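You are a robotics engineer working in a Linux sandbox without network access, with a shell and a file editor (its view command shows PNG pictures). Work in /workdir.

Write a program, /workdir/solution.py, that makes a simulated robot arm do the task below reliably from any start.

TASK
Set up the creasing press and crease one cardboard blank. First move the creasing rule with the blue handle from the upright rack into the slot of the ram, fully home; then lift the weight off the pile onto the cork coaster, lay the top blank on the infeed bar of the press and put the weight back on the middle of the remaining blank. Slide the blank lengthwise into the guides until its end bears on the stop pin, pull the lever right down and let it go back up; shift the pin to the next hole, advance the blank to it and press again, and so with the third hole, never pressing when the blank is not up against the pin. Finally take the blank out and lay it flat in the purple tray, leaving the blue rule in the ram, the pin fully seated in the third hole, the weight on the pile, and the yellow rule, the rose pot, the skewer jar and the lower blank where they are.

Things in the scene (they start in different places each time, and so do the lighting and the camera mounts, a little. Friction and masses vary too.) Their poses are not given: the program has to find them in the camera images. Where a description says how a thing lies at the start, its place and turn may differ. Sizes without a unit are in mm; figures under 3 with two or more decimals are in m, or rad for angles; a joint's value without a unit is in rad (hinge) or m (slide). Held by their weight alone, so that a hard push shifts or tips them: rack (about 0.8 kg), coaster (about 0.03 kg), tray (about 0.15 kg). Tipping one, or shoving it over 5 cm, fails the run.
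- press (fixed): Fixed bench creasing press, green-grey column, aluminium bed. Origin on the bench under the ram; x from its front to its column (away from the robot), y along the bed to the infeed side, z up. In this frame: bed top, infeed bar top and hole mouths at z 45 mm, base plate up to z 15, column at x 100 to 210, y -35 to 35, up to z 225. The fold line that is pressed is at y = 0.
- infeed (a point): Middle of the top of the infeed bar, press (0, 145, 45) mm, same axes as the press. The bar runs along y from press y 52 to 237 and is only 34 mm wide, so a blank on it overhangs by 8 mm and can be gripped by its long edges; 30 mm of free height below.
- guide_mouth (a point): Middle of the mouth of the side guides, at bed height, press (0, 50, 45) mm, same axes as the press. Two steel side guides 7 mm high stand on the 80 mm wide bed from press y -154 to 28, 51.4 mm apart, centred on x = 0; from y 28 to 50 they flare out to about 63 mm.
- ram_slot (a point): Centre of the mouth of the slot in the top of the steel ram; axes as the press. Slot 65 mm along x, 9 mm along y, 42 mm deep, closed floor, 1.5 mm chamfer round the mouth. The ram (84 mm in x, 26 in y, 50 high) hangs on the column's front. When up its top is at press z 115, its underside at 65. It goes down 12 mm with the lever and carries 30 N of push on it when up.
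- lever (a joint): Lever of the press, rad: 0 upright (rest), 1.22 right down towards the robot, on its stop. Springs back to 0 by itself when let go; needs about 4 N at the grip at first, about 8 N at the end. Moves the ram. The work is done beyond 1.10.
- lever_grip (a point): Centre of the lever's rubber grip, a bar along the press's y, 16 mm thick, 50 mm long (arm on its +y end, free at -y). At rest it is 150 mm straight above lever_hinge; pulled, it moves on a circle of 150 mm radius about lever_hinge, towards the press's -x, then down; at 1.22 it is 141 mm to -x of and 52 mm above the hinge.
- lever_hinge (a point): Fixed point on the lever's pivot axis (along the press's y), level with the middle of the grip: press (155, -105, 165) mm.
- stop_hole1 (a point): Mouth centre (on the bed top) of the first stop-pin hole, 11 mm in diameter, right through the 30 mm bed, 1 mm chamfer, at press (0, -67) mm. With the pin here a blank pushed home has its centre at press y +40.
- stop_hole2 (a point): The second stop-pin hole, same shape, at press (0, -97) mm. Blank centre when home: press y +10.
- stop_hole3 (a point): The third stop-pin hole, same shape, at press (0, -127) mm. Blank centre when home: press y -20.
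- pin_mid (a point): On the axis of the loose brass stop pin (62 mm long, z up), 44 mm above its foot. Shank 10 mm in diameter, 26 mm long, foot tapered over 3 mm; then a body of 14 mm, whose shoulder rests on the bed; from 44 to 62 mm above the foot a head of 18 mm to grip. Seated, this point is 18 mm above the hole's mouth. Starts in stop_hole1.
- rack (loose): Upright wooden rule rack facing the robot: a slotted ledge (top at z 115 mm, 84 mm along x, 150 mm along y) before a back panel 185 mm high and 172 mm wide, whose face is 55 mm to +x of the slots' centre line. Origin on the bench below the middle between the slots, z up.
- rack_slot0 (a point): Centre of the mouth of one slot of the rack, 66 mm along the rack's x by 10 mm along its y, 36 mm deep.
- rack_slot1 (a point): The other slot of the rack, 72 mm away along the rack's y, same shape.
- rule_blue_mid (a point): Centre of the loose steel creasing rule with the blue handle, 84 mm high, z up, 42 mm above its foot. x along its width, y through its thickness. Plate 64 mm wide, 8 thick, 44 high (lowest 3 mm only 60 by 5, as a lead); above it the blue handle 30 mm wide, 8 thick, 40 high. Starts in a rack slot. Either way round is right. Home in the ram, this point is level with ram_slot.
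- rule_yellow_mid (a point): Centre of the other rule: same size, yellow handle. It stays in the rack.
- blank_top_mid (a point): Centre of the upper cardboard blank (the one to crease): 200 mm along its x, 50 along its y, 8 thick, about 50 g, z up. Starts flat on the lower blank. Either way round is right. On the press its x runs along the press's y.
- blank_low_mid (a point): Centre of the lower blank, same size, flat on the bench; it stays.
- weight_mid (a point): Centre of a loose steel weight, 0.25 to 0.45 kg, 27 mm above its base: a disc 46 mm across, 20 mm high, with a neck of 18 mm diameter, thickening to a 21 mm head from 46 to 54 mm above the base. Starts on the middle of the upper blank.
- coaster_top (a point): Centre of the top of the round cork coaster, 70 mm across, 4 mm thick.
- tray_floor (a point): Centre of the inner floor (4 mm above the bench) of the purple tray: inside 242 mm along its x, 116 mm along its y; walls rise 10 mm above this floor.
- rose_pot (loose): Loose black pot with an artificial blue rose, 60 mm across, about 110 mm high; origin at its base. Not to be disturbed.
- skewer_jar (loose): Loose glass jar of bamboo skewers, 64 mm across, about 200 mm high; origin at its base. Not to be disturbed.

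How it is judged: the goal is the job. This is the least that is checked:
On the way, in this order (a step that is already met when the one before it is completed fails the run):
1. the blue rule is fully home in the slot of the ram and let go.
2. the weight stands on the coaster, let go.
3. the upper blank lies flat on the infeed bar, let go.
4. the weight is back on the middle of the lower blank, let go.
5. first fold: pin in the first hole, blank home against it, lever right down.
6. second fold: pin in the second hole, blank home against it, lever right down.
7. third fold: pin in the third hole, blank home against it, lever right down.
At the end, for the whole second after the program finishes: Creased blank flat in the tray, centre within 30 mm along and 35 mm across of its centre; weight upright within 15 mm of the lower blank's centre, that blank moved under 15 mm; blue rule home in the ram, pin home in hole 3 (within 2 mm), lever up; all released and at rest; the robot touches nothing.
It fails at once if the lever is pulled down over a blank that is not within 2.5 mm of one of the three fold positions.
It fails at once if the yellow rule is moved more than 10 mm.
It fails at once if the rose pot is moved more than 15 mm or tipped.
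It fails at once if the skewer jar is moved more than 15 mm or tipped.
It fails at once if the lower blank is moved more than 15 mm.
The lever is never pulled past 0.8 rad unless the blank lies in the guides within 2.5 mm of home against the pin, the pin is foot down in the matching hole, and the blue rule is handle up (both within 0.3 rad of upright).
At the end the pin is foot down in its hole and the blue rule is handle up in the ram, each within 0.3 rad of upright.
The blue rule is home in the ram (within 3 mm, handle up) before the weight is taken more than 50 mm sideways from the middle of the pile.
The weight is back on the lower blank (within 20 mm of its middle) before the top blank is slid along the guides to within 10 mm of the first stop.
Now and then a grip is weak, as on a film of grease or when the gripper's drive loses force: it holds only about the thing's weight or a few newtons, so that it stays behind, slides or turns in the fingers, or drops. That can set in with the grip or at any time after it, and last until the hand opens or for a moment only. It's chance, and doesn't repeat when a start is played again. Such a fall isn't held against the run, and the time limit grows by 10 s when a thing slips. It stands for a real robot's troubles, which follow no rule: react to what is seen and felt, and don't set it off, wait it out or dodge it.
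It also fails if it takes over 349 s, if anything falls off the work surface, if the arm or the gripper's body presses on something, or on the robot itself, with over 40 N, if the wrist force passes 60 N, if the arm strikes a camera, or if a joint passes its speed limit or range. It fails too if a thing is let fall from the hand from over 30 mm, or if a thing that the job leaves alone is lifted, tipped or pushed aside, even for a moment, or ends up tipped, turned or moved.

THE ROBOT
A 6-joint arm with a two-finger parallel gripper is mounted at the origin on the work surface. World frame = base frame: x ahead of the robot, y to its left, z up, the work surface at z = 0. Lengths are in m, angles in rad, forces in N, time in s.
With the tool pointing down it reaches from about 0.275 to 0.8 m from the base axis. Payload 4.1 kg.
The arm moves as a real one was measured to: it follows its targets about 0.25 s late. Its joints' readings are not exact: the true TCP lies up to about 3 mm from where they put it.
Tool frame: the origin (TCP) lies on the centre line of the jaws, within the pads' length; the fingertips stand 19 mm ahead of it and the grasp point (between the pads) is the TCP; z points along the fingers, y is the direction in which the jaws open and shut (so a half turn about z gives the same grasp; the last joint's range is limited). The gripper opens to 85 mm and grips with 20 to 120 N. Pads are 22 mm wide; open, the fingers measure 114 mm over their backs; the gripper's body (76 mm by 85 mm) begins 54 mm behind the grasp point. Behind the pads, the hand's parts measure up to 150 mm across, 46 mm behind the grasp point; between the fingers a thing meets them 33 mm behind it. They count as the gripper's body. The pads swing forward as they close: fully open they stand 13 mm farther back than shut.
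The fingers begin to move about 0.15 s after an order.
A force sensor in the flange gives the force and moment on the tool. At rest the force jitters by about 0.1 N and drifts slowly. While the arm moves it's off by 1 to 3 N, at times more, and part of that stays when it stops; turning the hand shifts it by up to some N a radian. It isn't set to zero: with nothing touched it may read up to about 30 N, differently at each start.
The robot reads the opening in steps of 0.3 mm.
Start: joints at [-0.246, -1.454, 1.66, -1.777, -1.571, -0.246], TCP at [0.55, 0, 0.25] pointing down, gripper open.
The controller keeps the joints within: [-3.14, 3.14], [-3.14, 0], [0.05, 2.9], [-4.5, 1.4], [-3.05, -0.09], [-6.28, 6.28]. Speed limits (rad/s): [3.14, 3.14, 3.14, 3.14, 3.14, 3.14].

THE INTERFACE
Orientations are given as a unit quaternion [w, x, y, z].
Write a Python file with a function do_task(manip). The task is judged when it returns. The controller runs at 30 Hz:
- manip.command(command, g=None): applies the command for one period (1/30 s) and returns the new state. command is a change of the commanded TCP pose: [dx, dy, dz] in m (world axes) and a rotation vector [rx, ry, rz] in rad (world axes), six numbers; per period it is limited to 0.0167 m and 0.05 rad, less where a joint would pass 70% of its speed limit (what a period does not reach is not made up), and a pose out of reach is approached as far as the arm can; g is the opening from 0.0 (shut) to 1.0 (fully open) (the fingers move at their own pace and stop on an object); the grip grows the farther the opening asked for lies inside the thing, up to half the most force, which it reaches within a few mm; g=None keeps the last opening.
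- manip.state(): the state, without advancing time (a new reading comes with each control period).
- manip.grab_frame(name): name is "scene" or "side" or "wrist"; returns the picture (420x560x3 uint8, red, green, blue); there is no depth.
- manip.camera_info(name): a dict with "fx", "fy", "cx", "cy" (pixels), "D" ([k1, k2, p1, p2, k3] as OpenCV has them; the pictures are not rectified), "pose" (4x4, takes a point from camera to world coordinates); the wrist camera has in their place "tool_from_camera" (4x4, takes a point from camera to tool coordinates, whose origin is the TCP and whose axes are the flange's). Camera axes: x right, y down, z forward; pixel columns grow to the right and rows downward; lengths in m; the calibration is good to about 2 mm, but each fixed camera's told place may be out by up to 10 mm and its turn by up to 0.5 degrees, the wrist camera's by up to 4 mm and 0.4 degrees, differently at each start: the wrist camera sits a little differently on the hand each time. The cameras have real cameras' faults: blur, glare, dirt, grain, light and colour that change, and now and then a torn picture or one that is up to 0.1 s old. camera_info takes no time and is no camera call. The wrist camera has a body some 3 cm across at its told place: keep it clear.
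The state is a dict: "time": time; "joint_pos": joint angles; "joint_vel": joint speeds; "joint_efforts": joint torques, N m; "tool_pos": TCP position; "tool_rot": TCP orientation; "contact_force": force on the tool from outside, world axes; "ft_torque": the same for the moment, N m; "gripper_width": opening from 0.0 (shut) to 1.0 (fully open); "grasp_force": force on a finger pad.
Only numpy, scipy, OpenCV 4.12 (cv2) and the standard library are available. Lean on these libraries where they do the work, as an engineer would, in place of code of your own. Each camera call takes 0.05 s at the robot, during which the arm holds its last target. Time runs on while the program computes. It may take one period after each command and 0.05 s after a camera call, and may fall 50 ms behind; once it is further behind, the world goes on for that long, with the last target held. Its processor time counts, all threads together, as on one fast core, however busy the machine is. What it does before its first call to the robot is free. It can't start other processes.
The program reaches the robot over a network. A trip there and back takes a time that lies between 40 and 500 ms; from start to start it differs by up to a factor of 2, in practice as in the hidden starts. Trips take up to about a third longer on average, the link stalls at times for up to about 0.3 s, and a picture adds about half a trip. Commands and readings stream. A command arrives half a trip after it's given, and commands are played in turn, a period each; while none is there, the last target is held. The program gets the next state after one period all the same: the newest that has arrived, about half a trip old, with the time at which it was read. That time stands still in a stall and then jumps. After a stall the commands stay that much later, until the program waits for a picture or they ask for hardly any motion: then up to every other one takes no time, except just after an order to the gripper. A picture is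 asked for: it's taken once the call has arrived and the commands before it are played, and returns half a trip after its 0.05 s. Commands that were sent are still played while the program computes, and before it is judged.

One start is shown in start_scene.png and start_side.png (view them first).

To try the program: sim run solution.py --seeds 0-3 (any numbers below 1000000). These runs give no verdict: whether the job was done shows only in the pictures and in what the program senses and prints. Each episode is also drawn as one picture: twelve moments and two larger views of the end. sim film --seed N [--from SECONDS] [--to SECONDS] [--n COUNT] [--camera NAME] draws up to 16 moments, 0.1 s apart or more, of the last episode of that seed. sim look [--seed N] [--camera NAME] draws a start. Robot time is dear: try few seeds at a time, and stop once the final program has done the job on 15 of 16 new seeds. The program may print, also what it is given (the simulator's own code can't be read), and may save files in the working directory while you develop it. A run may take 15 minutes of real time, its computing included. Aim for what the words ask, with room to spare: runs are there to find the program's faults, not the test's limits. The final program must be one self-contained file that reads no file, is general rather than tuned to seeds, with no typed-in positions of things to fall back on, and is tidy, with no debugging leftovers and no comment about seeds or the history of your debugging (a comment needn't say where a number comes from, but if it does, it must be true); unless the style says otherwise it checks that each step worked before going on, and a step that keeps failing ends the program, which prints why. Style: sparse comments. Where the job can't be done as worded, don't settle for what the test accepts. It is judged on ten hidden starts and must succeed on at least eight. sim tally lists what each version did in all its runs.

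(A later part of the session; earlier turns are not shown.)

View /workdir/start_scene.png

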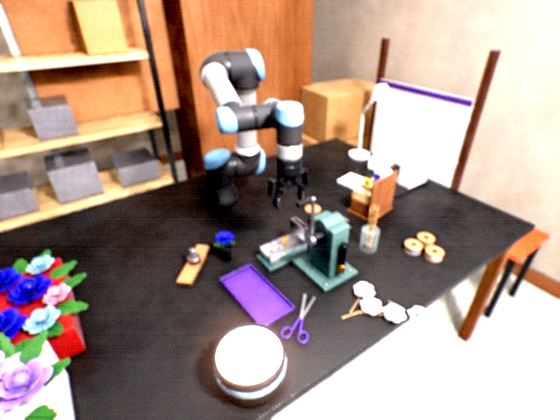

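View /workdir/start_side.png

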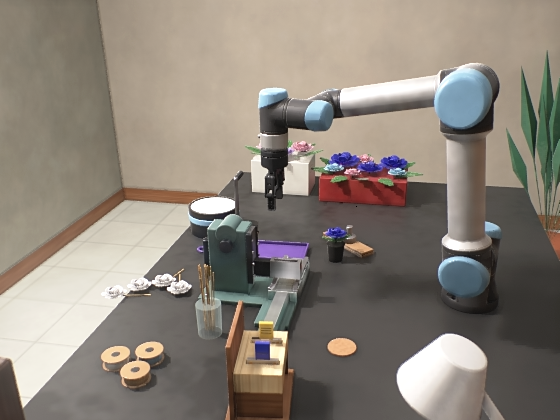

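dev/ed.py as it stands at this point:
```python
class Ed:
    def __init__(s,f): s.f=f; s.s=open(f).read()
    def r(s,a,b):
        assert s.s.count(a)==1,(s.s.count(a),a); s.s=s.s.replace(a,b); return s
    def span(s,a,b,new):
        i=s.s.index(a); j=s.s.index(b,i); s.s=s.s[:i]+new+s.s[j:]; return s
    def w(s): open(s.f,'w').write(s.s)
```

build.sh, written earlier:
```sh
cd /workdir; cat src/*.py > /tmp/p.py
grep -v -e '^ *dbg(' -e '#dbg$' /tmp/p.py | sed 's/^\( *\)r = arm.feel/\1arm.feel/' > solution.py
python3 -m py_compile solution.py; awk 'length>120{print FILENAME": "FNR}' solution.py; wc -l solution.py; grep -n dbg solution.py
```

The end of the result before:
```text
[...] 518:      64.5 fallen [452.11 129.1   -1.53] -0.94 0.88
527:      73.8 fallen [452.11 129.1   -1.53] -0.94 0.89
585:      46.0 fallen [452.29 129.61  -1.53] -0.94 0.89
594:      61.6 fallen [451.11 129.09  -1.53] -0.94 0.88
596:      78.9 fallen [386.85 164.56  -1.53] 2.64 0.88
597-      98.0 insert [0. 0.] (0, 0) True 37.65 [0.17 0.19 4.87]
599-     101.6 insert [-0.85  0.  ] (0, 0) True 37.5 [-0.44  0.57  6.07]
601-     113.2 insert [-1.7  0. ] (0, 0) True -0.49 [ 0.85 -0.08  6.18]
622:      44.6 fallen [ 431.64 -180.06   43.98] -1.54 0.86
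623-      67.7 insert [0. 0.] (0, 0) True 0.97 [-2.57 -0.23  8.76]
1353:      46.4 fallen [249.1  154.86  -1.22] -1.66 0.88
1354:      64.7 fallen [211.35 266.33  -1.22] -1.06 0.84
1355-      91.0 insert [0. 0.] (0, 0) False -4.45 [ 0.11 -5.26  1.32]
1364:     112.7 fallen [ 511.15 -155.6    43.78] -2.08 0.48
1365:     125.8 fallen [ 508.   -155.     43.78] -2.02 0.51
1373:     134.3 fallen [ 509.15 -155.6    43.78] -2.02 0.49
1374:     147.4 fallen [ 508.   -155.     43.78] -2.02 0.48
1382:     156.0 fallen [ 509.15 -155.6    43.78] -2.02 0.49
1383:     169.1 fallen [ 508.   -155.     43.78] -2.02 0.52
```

```bash
cd /workdir && python3 - <<'E'
import sys; sys.path.insert(0,'dev')
from ed import Ed
Ed('src/c_arm.py').r("""        self.tare()
        start, slack, recent""","""        self.tare()
        lead *= min(np.linalg.norm(self.position[:2]) / 450, 1) ** 2  # the arm is stiffer near its base
        start, slack, recent""").r("(0.8 if resistance > stop else lead)","min(lead, 0.8 if resistance > stop else lead)").w()
Ed('src/c_arm.py').r("""            shift = direction * min(slack + min(lead, 0.8 if resistance > stop else lead) - ahead(), 0.4)
""","""            shift = direction * min(slack + (min(lead, 0.8) if resistance > stop else lead) - ahead(), 0.4)
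""").w()
e=Ed('src/d_job.py')
e.r('''"""Grips a lying rule or pin at 45 degrees by its top end, so that the hand can stand it up over a seat."""''','''"""Grips a lying rule or pin at 45 degrees by its top end, raises it on its foot and takes it to a seat."""''')
e.r("hand((length / 2 - 4, 0, 33), yaw","hand((27, 0, 33), yaw")
e.r("""        self.pick(width, inside(grasp, part.shape), 25)
""","""        self.pick(width, inside(grasp, part.shape), 2)
        foot = T @ pose((-length / 2, 0, 0))
        arc = [foot @ pose(rotation=rot((0, -angle, 0))) @ np.linalg.inv(foot) @ arm.target
               for angle in np.linspace(0, PI / 2, 9)]
        arc = [shifted(step, UP * k) for k, step in enumerate(arc)]
        arm.move(*arc[:3], *takewhile(lambda step: self.clearances([step], width)[0] > 10, arc[3:]), speed=90, within=3)
""")
e.w()
Ed('src/a_head.py').r("import cycle","import cycle, takewhile").w()
E
bash dev/build.sh; . dev/fn.sh; inj 16 '[[8,1,2.6,.1,8.6]]' rule '[]'
```

```text
1319 solution.py
seed 16: ran (108.1 s, 5.08 s of it while the program computed)
  peaks (forces smoothed over 0.04 s; joint_speed as a share of its limit): {'wrist_N': 25.37, 'joint_speed': 0.52}
  printed:
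      24.8 z error -1.3
      24.8 rack [382.5 270. ] 0.24 0.68
      24.8 rose [ 405. -100.] 0.0 0.87
      24.8 pile [ 580.  -347.5] 0.28 0.92
      24.8 coaster [522.5 320. ] 0.0 0.93
      30.4 rack [376.33 274.23  -1.19] 1.0 [ 44.56 -56.9 ]
      33.3 INJECT (35.8583, 35.9583, 8.6)
    36 s, put the blue rule in the ram: it slipped out of the fingers
      39.2   rule [ 2.  -1.2  0.   0. ] 0.03
      39.2   rule [-3.   -0.4   6.    0.66] 0.43
      39.2 standing 0.43 -36.7
      41.9   rule [2.  1.2 0.  0. ] 0.13
      41.9   rule [ 7.5   0.4  42.    0.18] 0.41
      41.9 standing 0.41 1.53
      46.5 fallen [248.09 154.85  -1.19] -1.72 0.88
      71.5 fallen [211.35 266.33  -1.19] -1.06 0.84
      93.3 insert [0. 0.] (0, 0) True 37.63 [-0.23  0.22  5.63]
      93.3 caught 32.8
     105.0 insert [-0.85  0.  ] (0, 0) True -0.93 [0.8  0.56 4.59]
     105.0 caught 8.31
    gave up: test over
seed 16 drawn, picture: /workdir/pics/film_44_16.png
1 run
```

```bash
cd /workdir && sim run solution.py --seeds 100-103 | tee -a data/final_out.txt
```

```text
seed 100: ran (240.65 s, 4.78 s of it while the program computed)
  peaks (forces smoothed over 0.04 s; joint_speed as a share of its limit): {'wrist_N': 30.42, 'joint_speed': 0.49}
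  printed:
    225 s: the grip went weak
    done
seed 101: ran (254.05 s, 5.1 s of it while the program computed)
  peaks (forces smoothed over 0.04 s; joint_speed as a share of its limit): {'wrist_N': 27.94, 'joint_speed': 0.53}
  printed:
    done
seed 102: ran (242.25 s, 4.97 s of it while the program computed)
  peaks (forces smoothed over 0.04 s; joint_speed as a share of its limit): {'wrist_N': 26.69, 'joint_speed': 0.51}
  printed:
    done
seed 103: ran (249.67 s, 4.55 s of it while the program computed)
  peaks (forces smoothed over 0.04 s; joint_speed as a share of its limit): {'wrist_N': 28.48, 'joint_speed': 0.49}
  printed:
    182 s: the grip went weak
    done
seed 100 drawn, picture: /workdir/pics/film_48_100.png
seed 101 drawn, picture: /workdir/pics/film_48_101.png
seed 102 drawn, picture: /workdir/pics/film_48_102.png
seed 103 drawn, picture: /workdir/pics/film_48_103.png
4 run
```

View /workdir/pics/film_48_100.png

View /workdir/pics/film_48_101.png

View /workdir/pics/film_48_102.png

View /workdir/pics/film_48_103.png

```bash
cd /workdir && sim tally | tail -4
```

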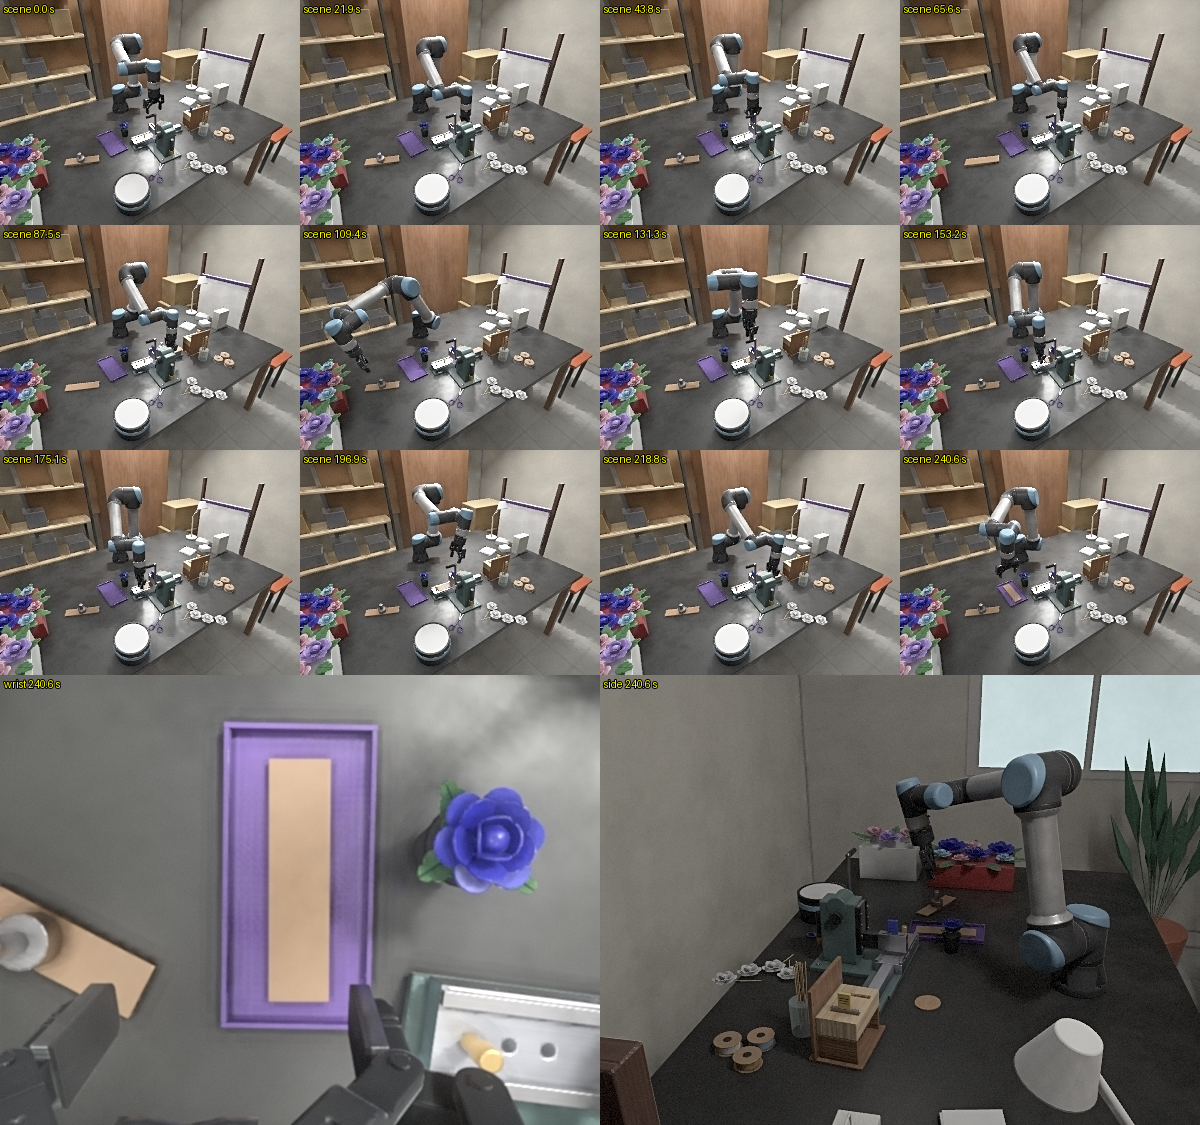

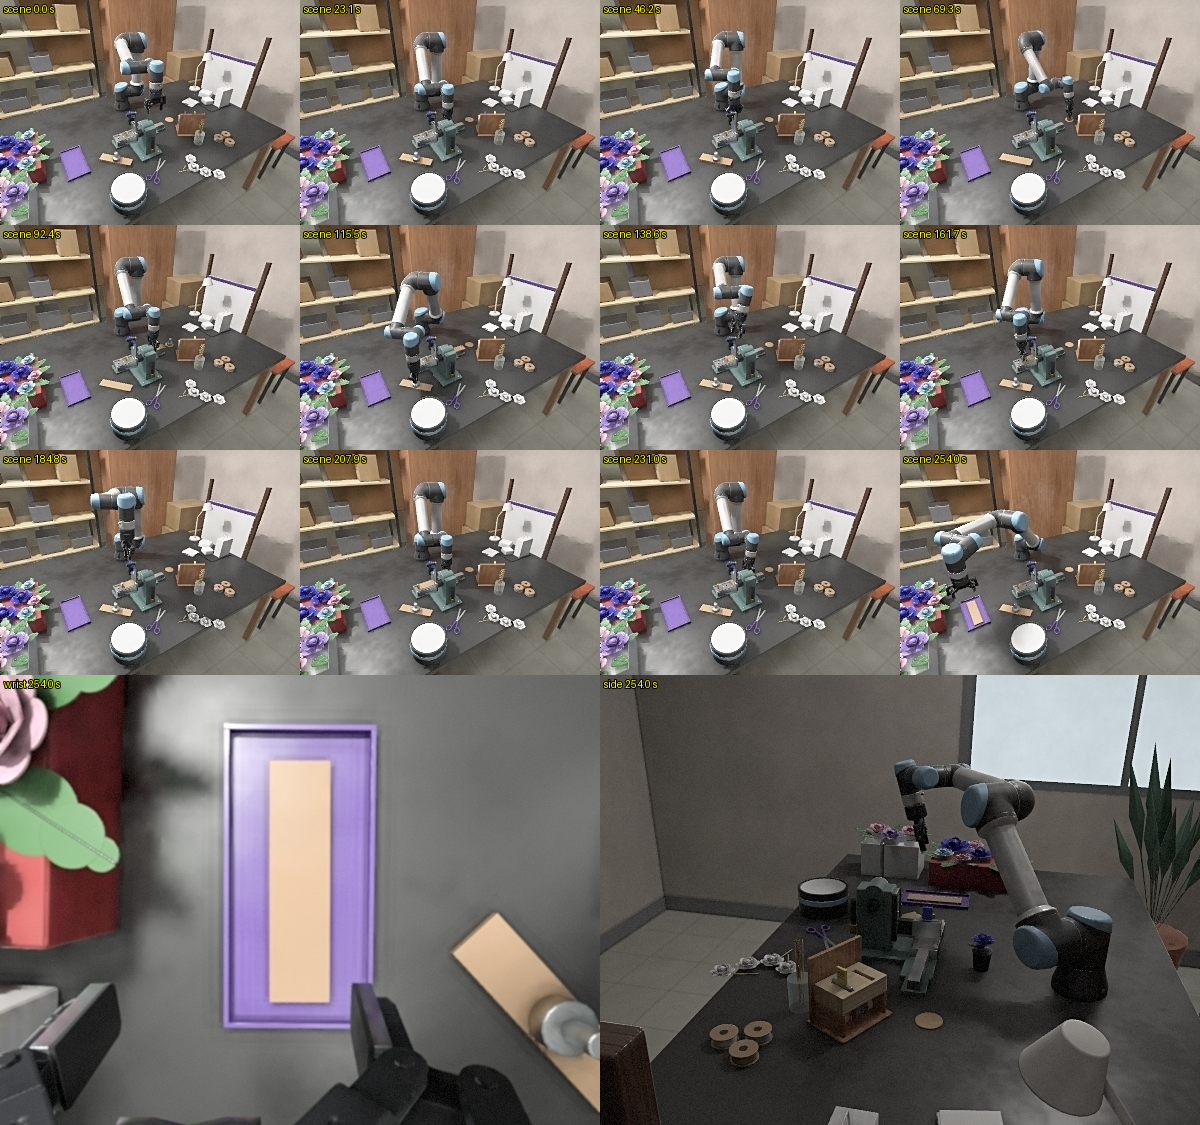

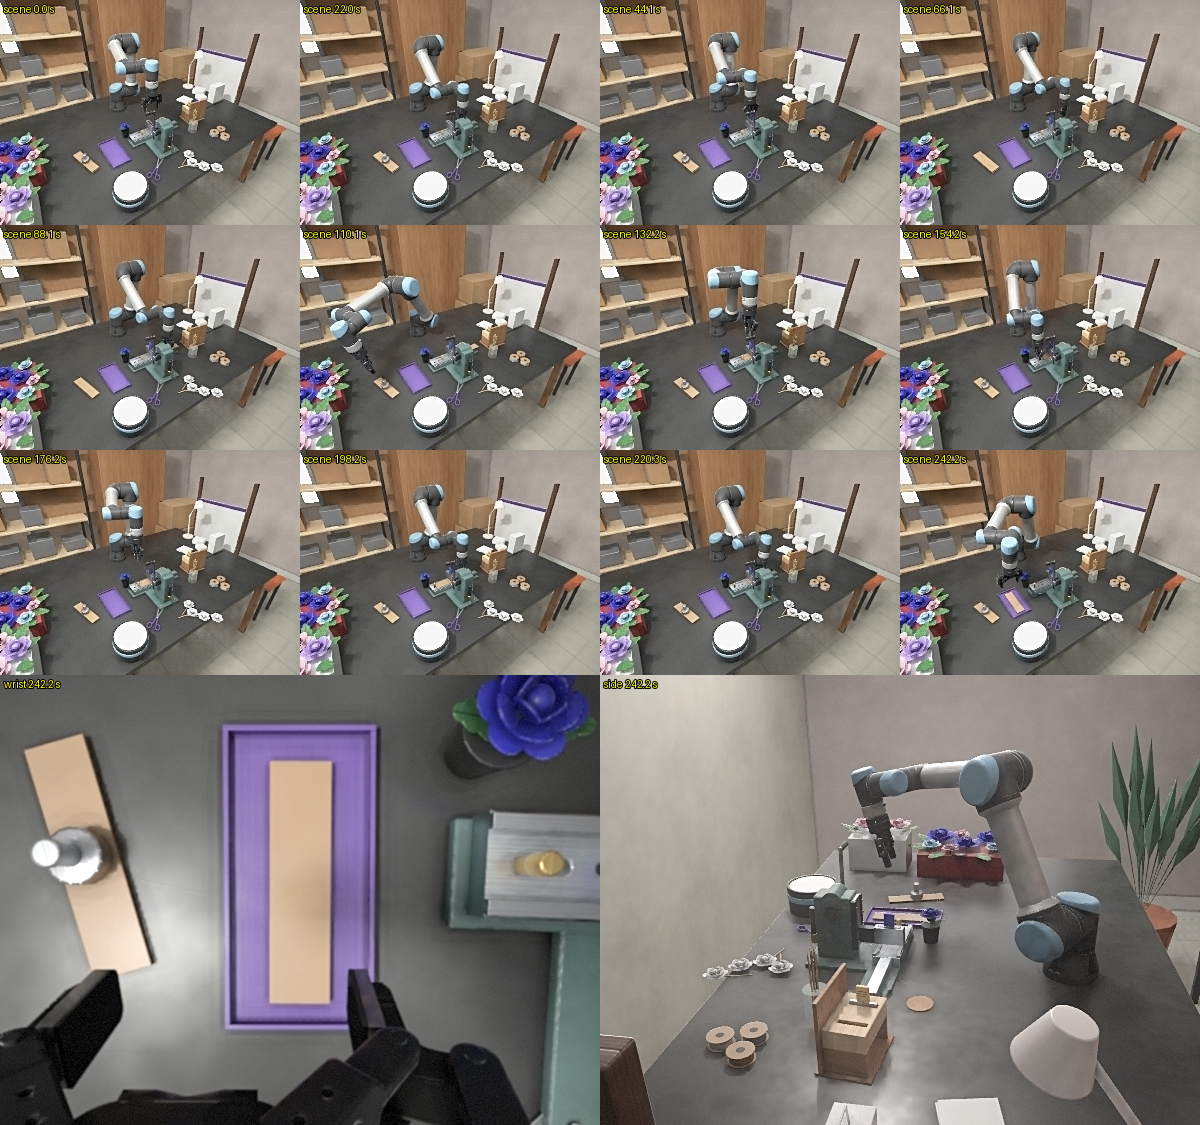

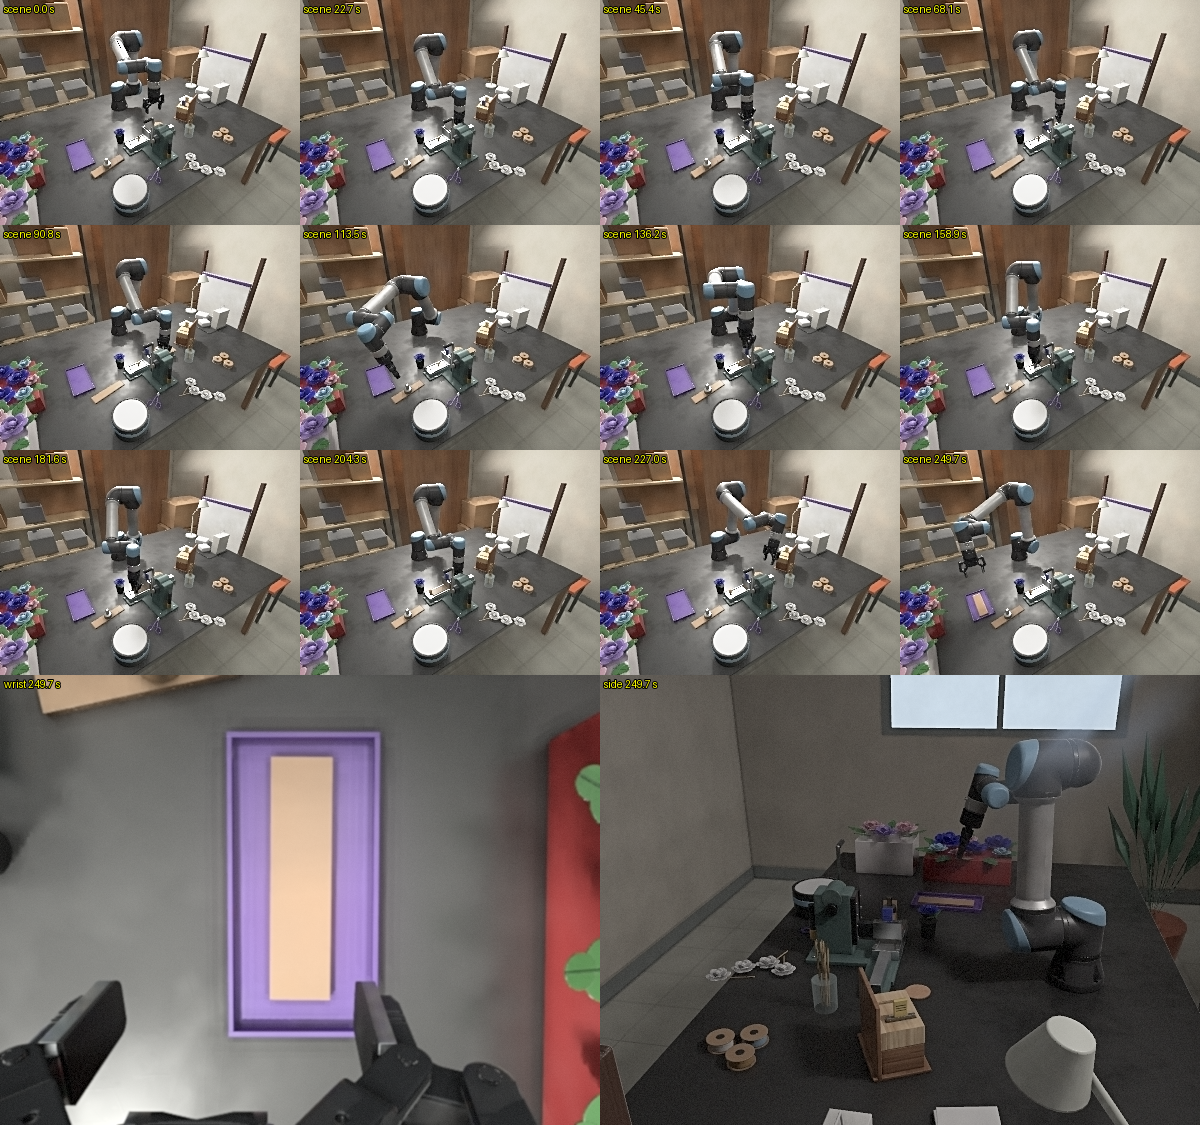

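```text
version 18, dev/logged_16.py: 1 runs, on seeds 16; peak wrist force 54 N, highest fall 148 mm, largest shift of a thing to be left alone 0 mm
version 19, dev/logged_17.py: 1 runs, on seeds 17; peak wrist force 23 N, highest fall 86 mm, largest shift of a thing to be left alone 0 mm
version 20, dev/logged_16.py: 1 runs, on seeds 16; peak wrist force 25 N, highest fall 162 mm, largest shift of a thing to be left alone 0 mm
version 21, solution.py as it stands: 4 runs, on seeds 100-103; peak wrist force 30 N, highest fall 0 mm, largest shift of a thing to be left alone 0 mm
```

```bash
cd /workdir && cat dev/build.sh; grep -n " r = \|m0\|dbg\|seed" solution.py; grep -n "#" solution.py | grep -v -- "-----"; python3 - <<'E'
import ast,re
src=open('solution.py').read(); t=ast.parse(src)
names=[n.name for n in ast.walk(t) if isinstance(n,(ast.FunctionDef,ast.ClassDef))]+[x.id for n in t.body if isinstance(n,ast.Assign) for x in n.targets if isinstance(x,ast.Name)]
print([n for n in names if len(re.findall(r'\b'+n+r'\b',src))<2])
for f in ast.walk(t):
    if isinstance(f,ast.FunctionDef):
        st={n.id for n in ast.walk(f) if isinstance(n,ast.Name) and isinstance(n.ctx,ast.Store)}|{a.arg for a in f.args.args}
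        ld={n.id for n in ast.walk(f) if isinstance(n,ast.Name) and isinstance(n.ctx,ast.Load)}
        if st-ld-{'_'}: print(f.name,st-ld-{'_'})
at=set(re.findall(r'self\.(\w+)',src)); print([a for a in at if len(re.findall(r'\b'+a+r'\b',src))<2])
E
```

```text
cd /workdir; cat src/*.py > /tmp/p.py
grep -v -e '^ *dbg(' -e '#dbg$' /tmp/p.py | sed 's/^\( *\)r = arm.feel/\1arm.feel/' > solution.py
python3 -m py_compile solution.py; awk 'length>120{print FILENAME": "FNR}' solution.py; wc -l solution.py; grep -n dbg solution.py
300:        r = misfit(x)
74:# A model is a list of parts (shade, sign, edges). Edges has a point and a tangent in each row. The sign is
75:# +1 if the shade is stronger left of the tangent (inside an outline), -1 if weaker, 0 if it may be either.
119:# Origin at the foot; these are the edges that show when the hand holds the rule or hovers over it.
501:            # The controller drops what a joint's speed limit cuts off, so start again from where the hand is.
515:        lead *= min(np.linalg.norm(self.position[:2]) / 450, 1) ** 2  # the arm is stiffer near its base
936:            # A corner that catches shows in the moment about the mouth.
971:            # Too cramped for that: first carry it, still lying, to a clear spot.
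1128:        # The last stretch is felt from well above, because the weight may have slid down in the fingers.
['do_task']
[]
```

```bash
cd /workdir && sim run solution.py --seeds 104-109 | tee -a data/final_out.txt; sim tally | tail -1
```

```text
seed 104: ran (241.07 s, 4.38 s of it while the program computed)
  peaks (forces smoothed over 0.04 s; joint_speed as a share of its limit): {'wrist_N': 30.43, 'joint_speed': 0.54}
  printed:
    done
seed 105: ran (242.62 s, 4.53 s of it while the program computed)
  peaks (forces smoothed over 0.04 s; joint_speed as a share of its limit): {'wrist_N': 29.02, 'joint_speed': 0.52}
  printed:
    227 s: the grip went weak
    done
seed 106: ran (248.32 s, 4.63 s of it while the program computed)
  peaks (forces smoothed over 0.04 s; joint_speed as a share of its limit): {'wrist_N': 31.52, 'joint_speed': 0.49}
  printed:
    done
seed 107: ran (258.72 s, 5.13 s of it while the program computed)
  peaks (forces smoothed over 0.04 s; joint_speed as a share of its limit): {'wrist_N': 50.22, 'joint_speed': 0.49}
  printed:
    238 s: the grip went weak
    done
seed 108: ran (244.46 s, 4.62 s of it while the program computed)
  peaks (forces smoothed over 0.04 s; joint_speed as a share of its limit): {'wrist_N': 28.43, 'joint_speed': 0.54}
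  printed:
    done
seed 109: ran (247.7 s, 4.71 s of it while the program computed)
  peaks (forces smoothed over 0.04 s; joint_speed as a share of its limit): {'wrist_N': 30.72, 'joint_speed': 0.49}
  printed:
    done
seed 104 drawn, picture: /workdir/pics/film_54_104.png
seed 105 drawn, picture: /workdir/pics/film_54_105.png
seed 106 drawn, picture: /workdir/pics/film_54_106.png
seed 107 drawn, picture: /workdir/pics/film_54_107.png
seed 108 drawn, picture: /workdir/pics/film_54_108.png
seed 109 drawn, picture: /workdir/pics/film_54_109.png
6 run
version 21, solution.py as it stands: 10 runs, on seeds 100-109; peak wrist force 50 N, highest fall 0 mm, largest shift of a thing to be left alone 0 mm
```

```bash
cd /workdir && cat > dev/ends.py <<'E'
import sys,cv2,numpy as np
ims=[cv2.imread(f)[675:] for f in sys.argv[1:]]
cv2.imwrite('/tmp/ends.png',np.vstack(ims))
E
python3 dev/ends.py pics/film_54_10{4,5,6,8,9}.png; sim film --seed 107 --from 232 --to 256 --n 16 --camera side
```

View /workdir/pics/film_54_107.png

View /tmp/ends.png

```text
picture: /workdir/pics/part_4_107.png
```

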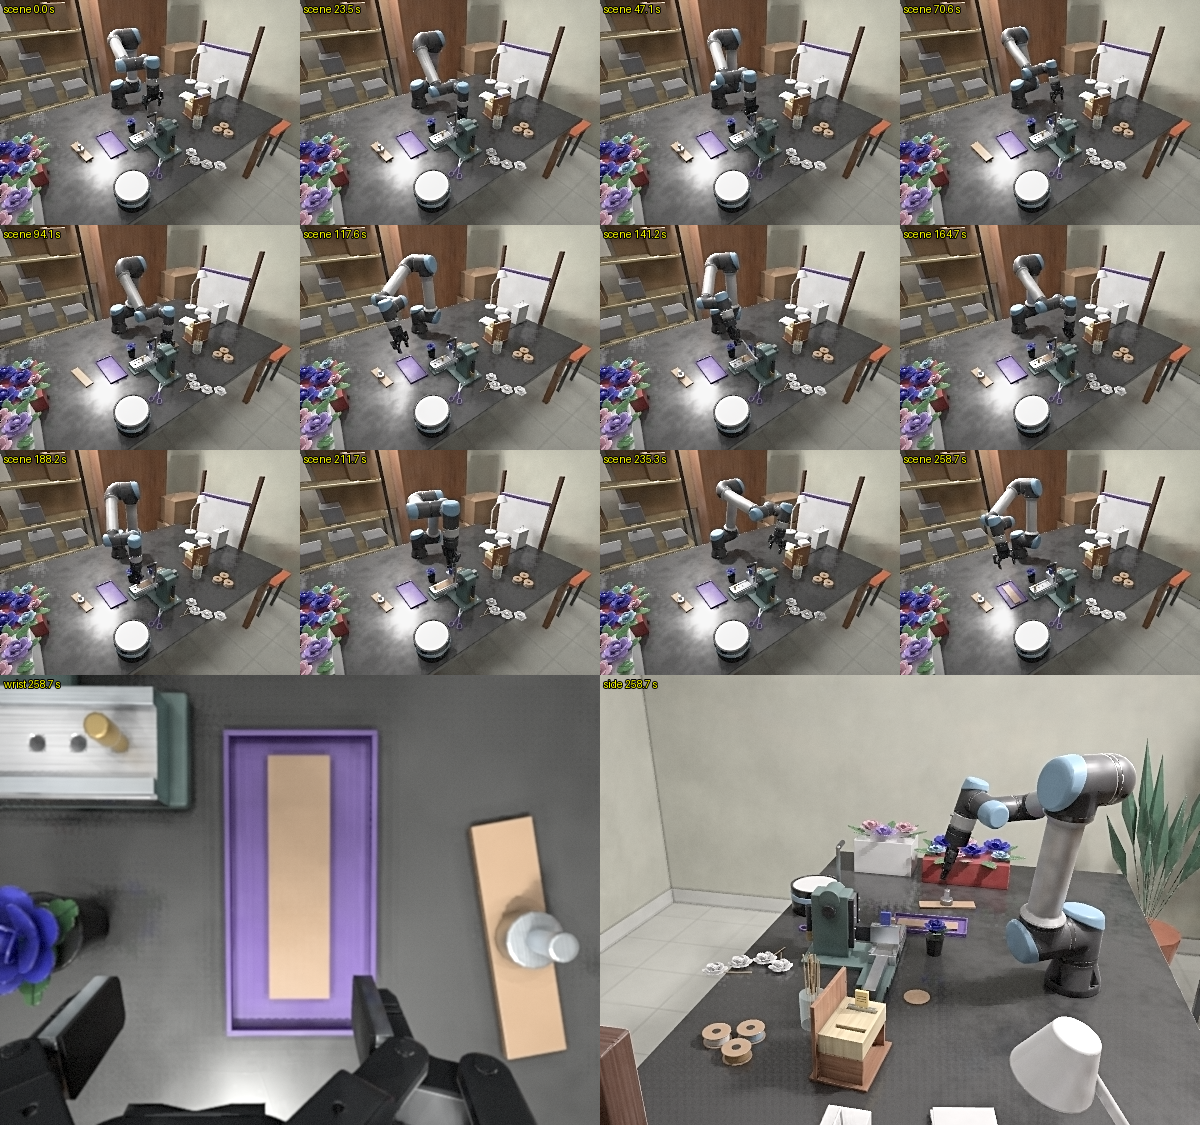

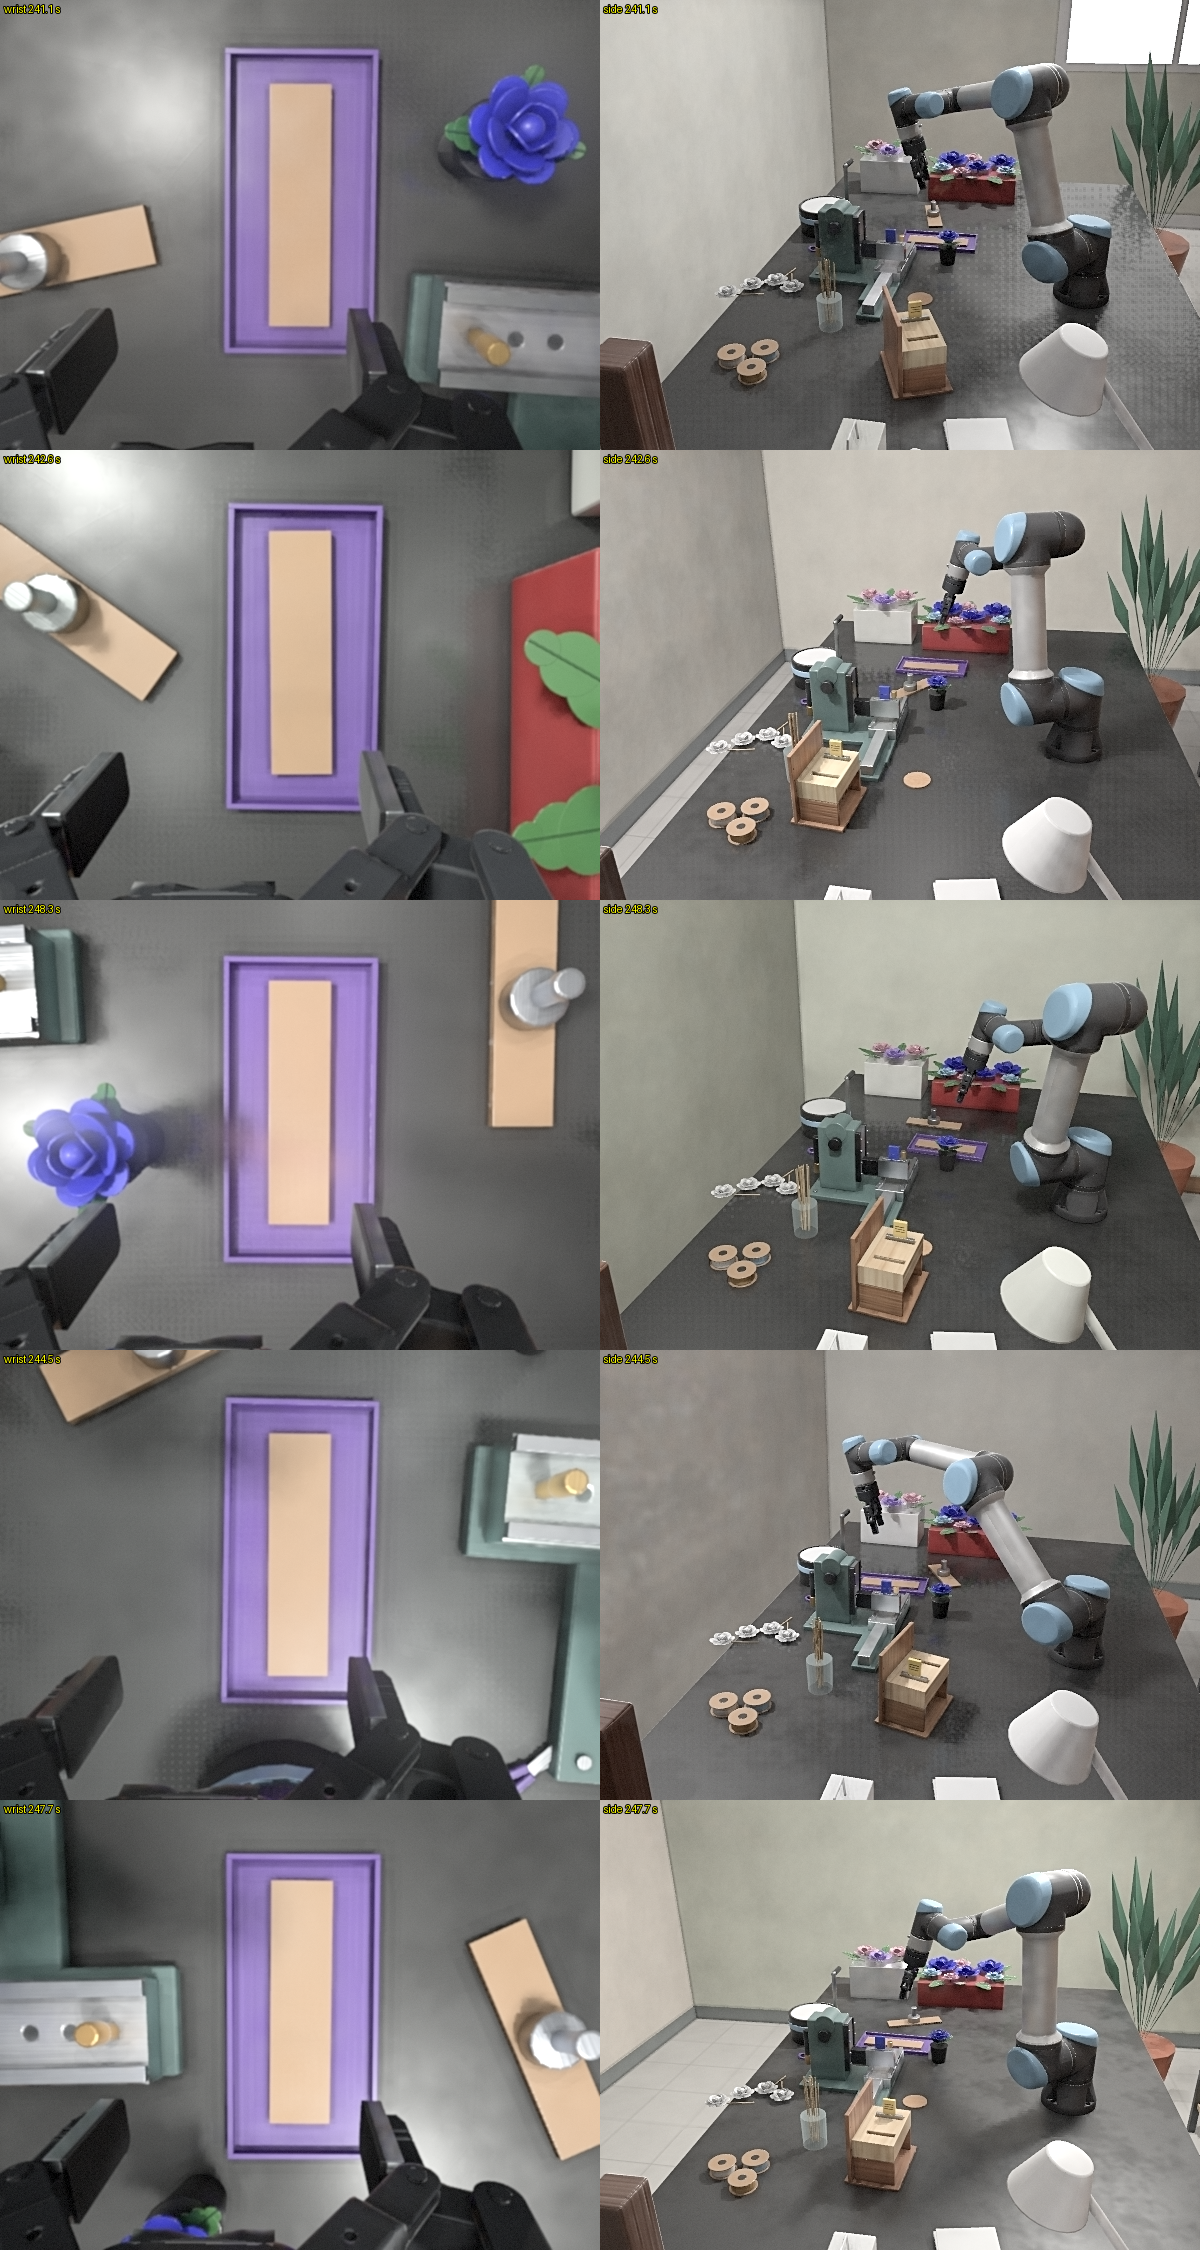

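```bash
cd /workdir && sim film --seed 107 --from 237.6 --to 240.6 --n 16 --camera wrist; cat dev/weak.py; python3 dev/weak.py 0 4 11 13 14 15 8 9 10 12 2 3 5
```

View /workdir/pics/part_5_107.png

```text
picture: /workdir/pics/part_5_107.png
import pickle,sys,numpy as np
for k in sys.argv[1:]:
    S=np.array(pickle.load(open(f'data/r{k}.pkl','rb'))['st']);t,w,a,g=S[:,0],S[:,13],S[:,14],S[:,15]
    weak=(g<45)&(g>0.05)&(((a==0)&(abs(w-8)<2))|(np.isin(a,(8,11,20,40))&(abs(w-a-9.5)<1.6)))
    e=np.flatnonzero(np.diff(np.r_[0,weak,0])).reshape(-1,2)
    print(k,[(float(round(t[i],1)),float(round(t[j-1]-t[i],1)),int(a[i]),float(round(np.median(g[i:j]),1))) for i,j in e if j-i>2])
0 [(227.3, 1.9, 40, 2.3)]
4 [(55.2, 1.4, 11, 10.1), (85.2, 0.1, 40, 5.7), (239.8, 9.0, 40, 6.6)]
11 []
13 [(128.7, 0.5, 40, 3.8)]
14 []
15 []
8 []
9 []
10 [(135.2, 1.4, 8, 2.1), (210.3, 2.0, 40, 25.4)]
12 [(173.4, 1.3, 8, 2.5)]
2 []
3 [(220.4, 0.8, 40, 1.8), (227.9, 0.8, 40, 1.1)]
5 [(204.0, 3.8, 8, 3.0)]
```

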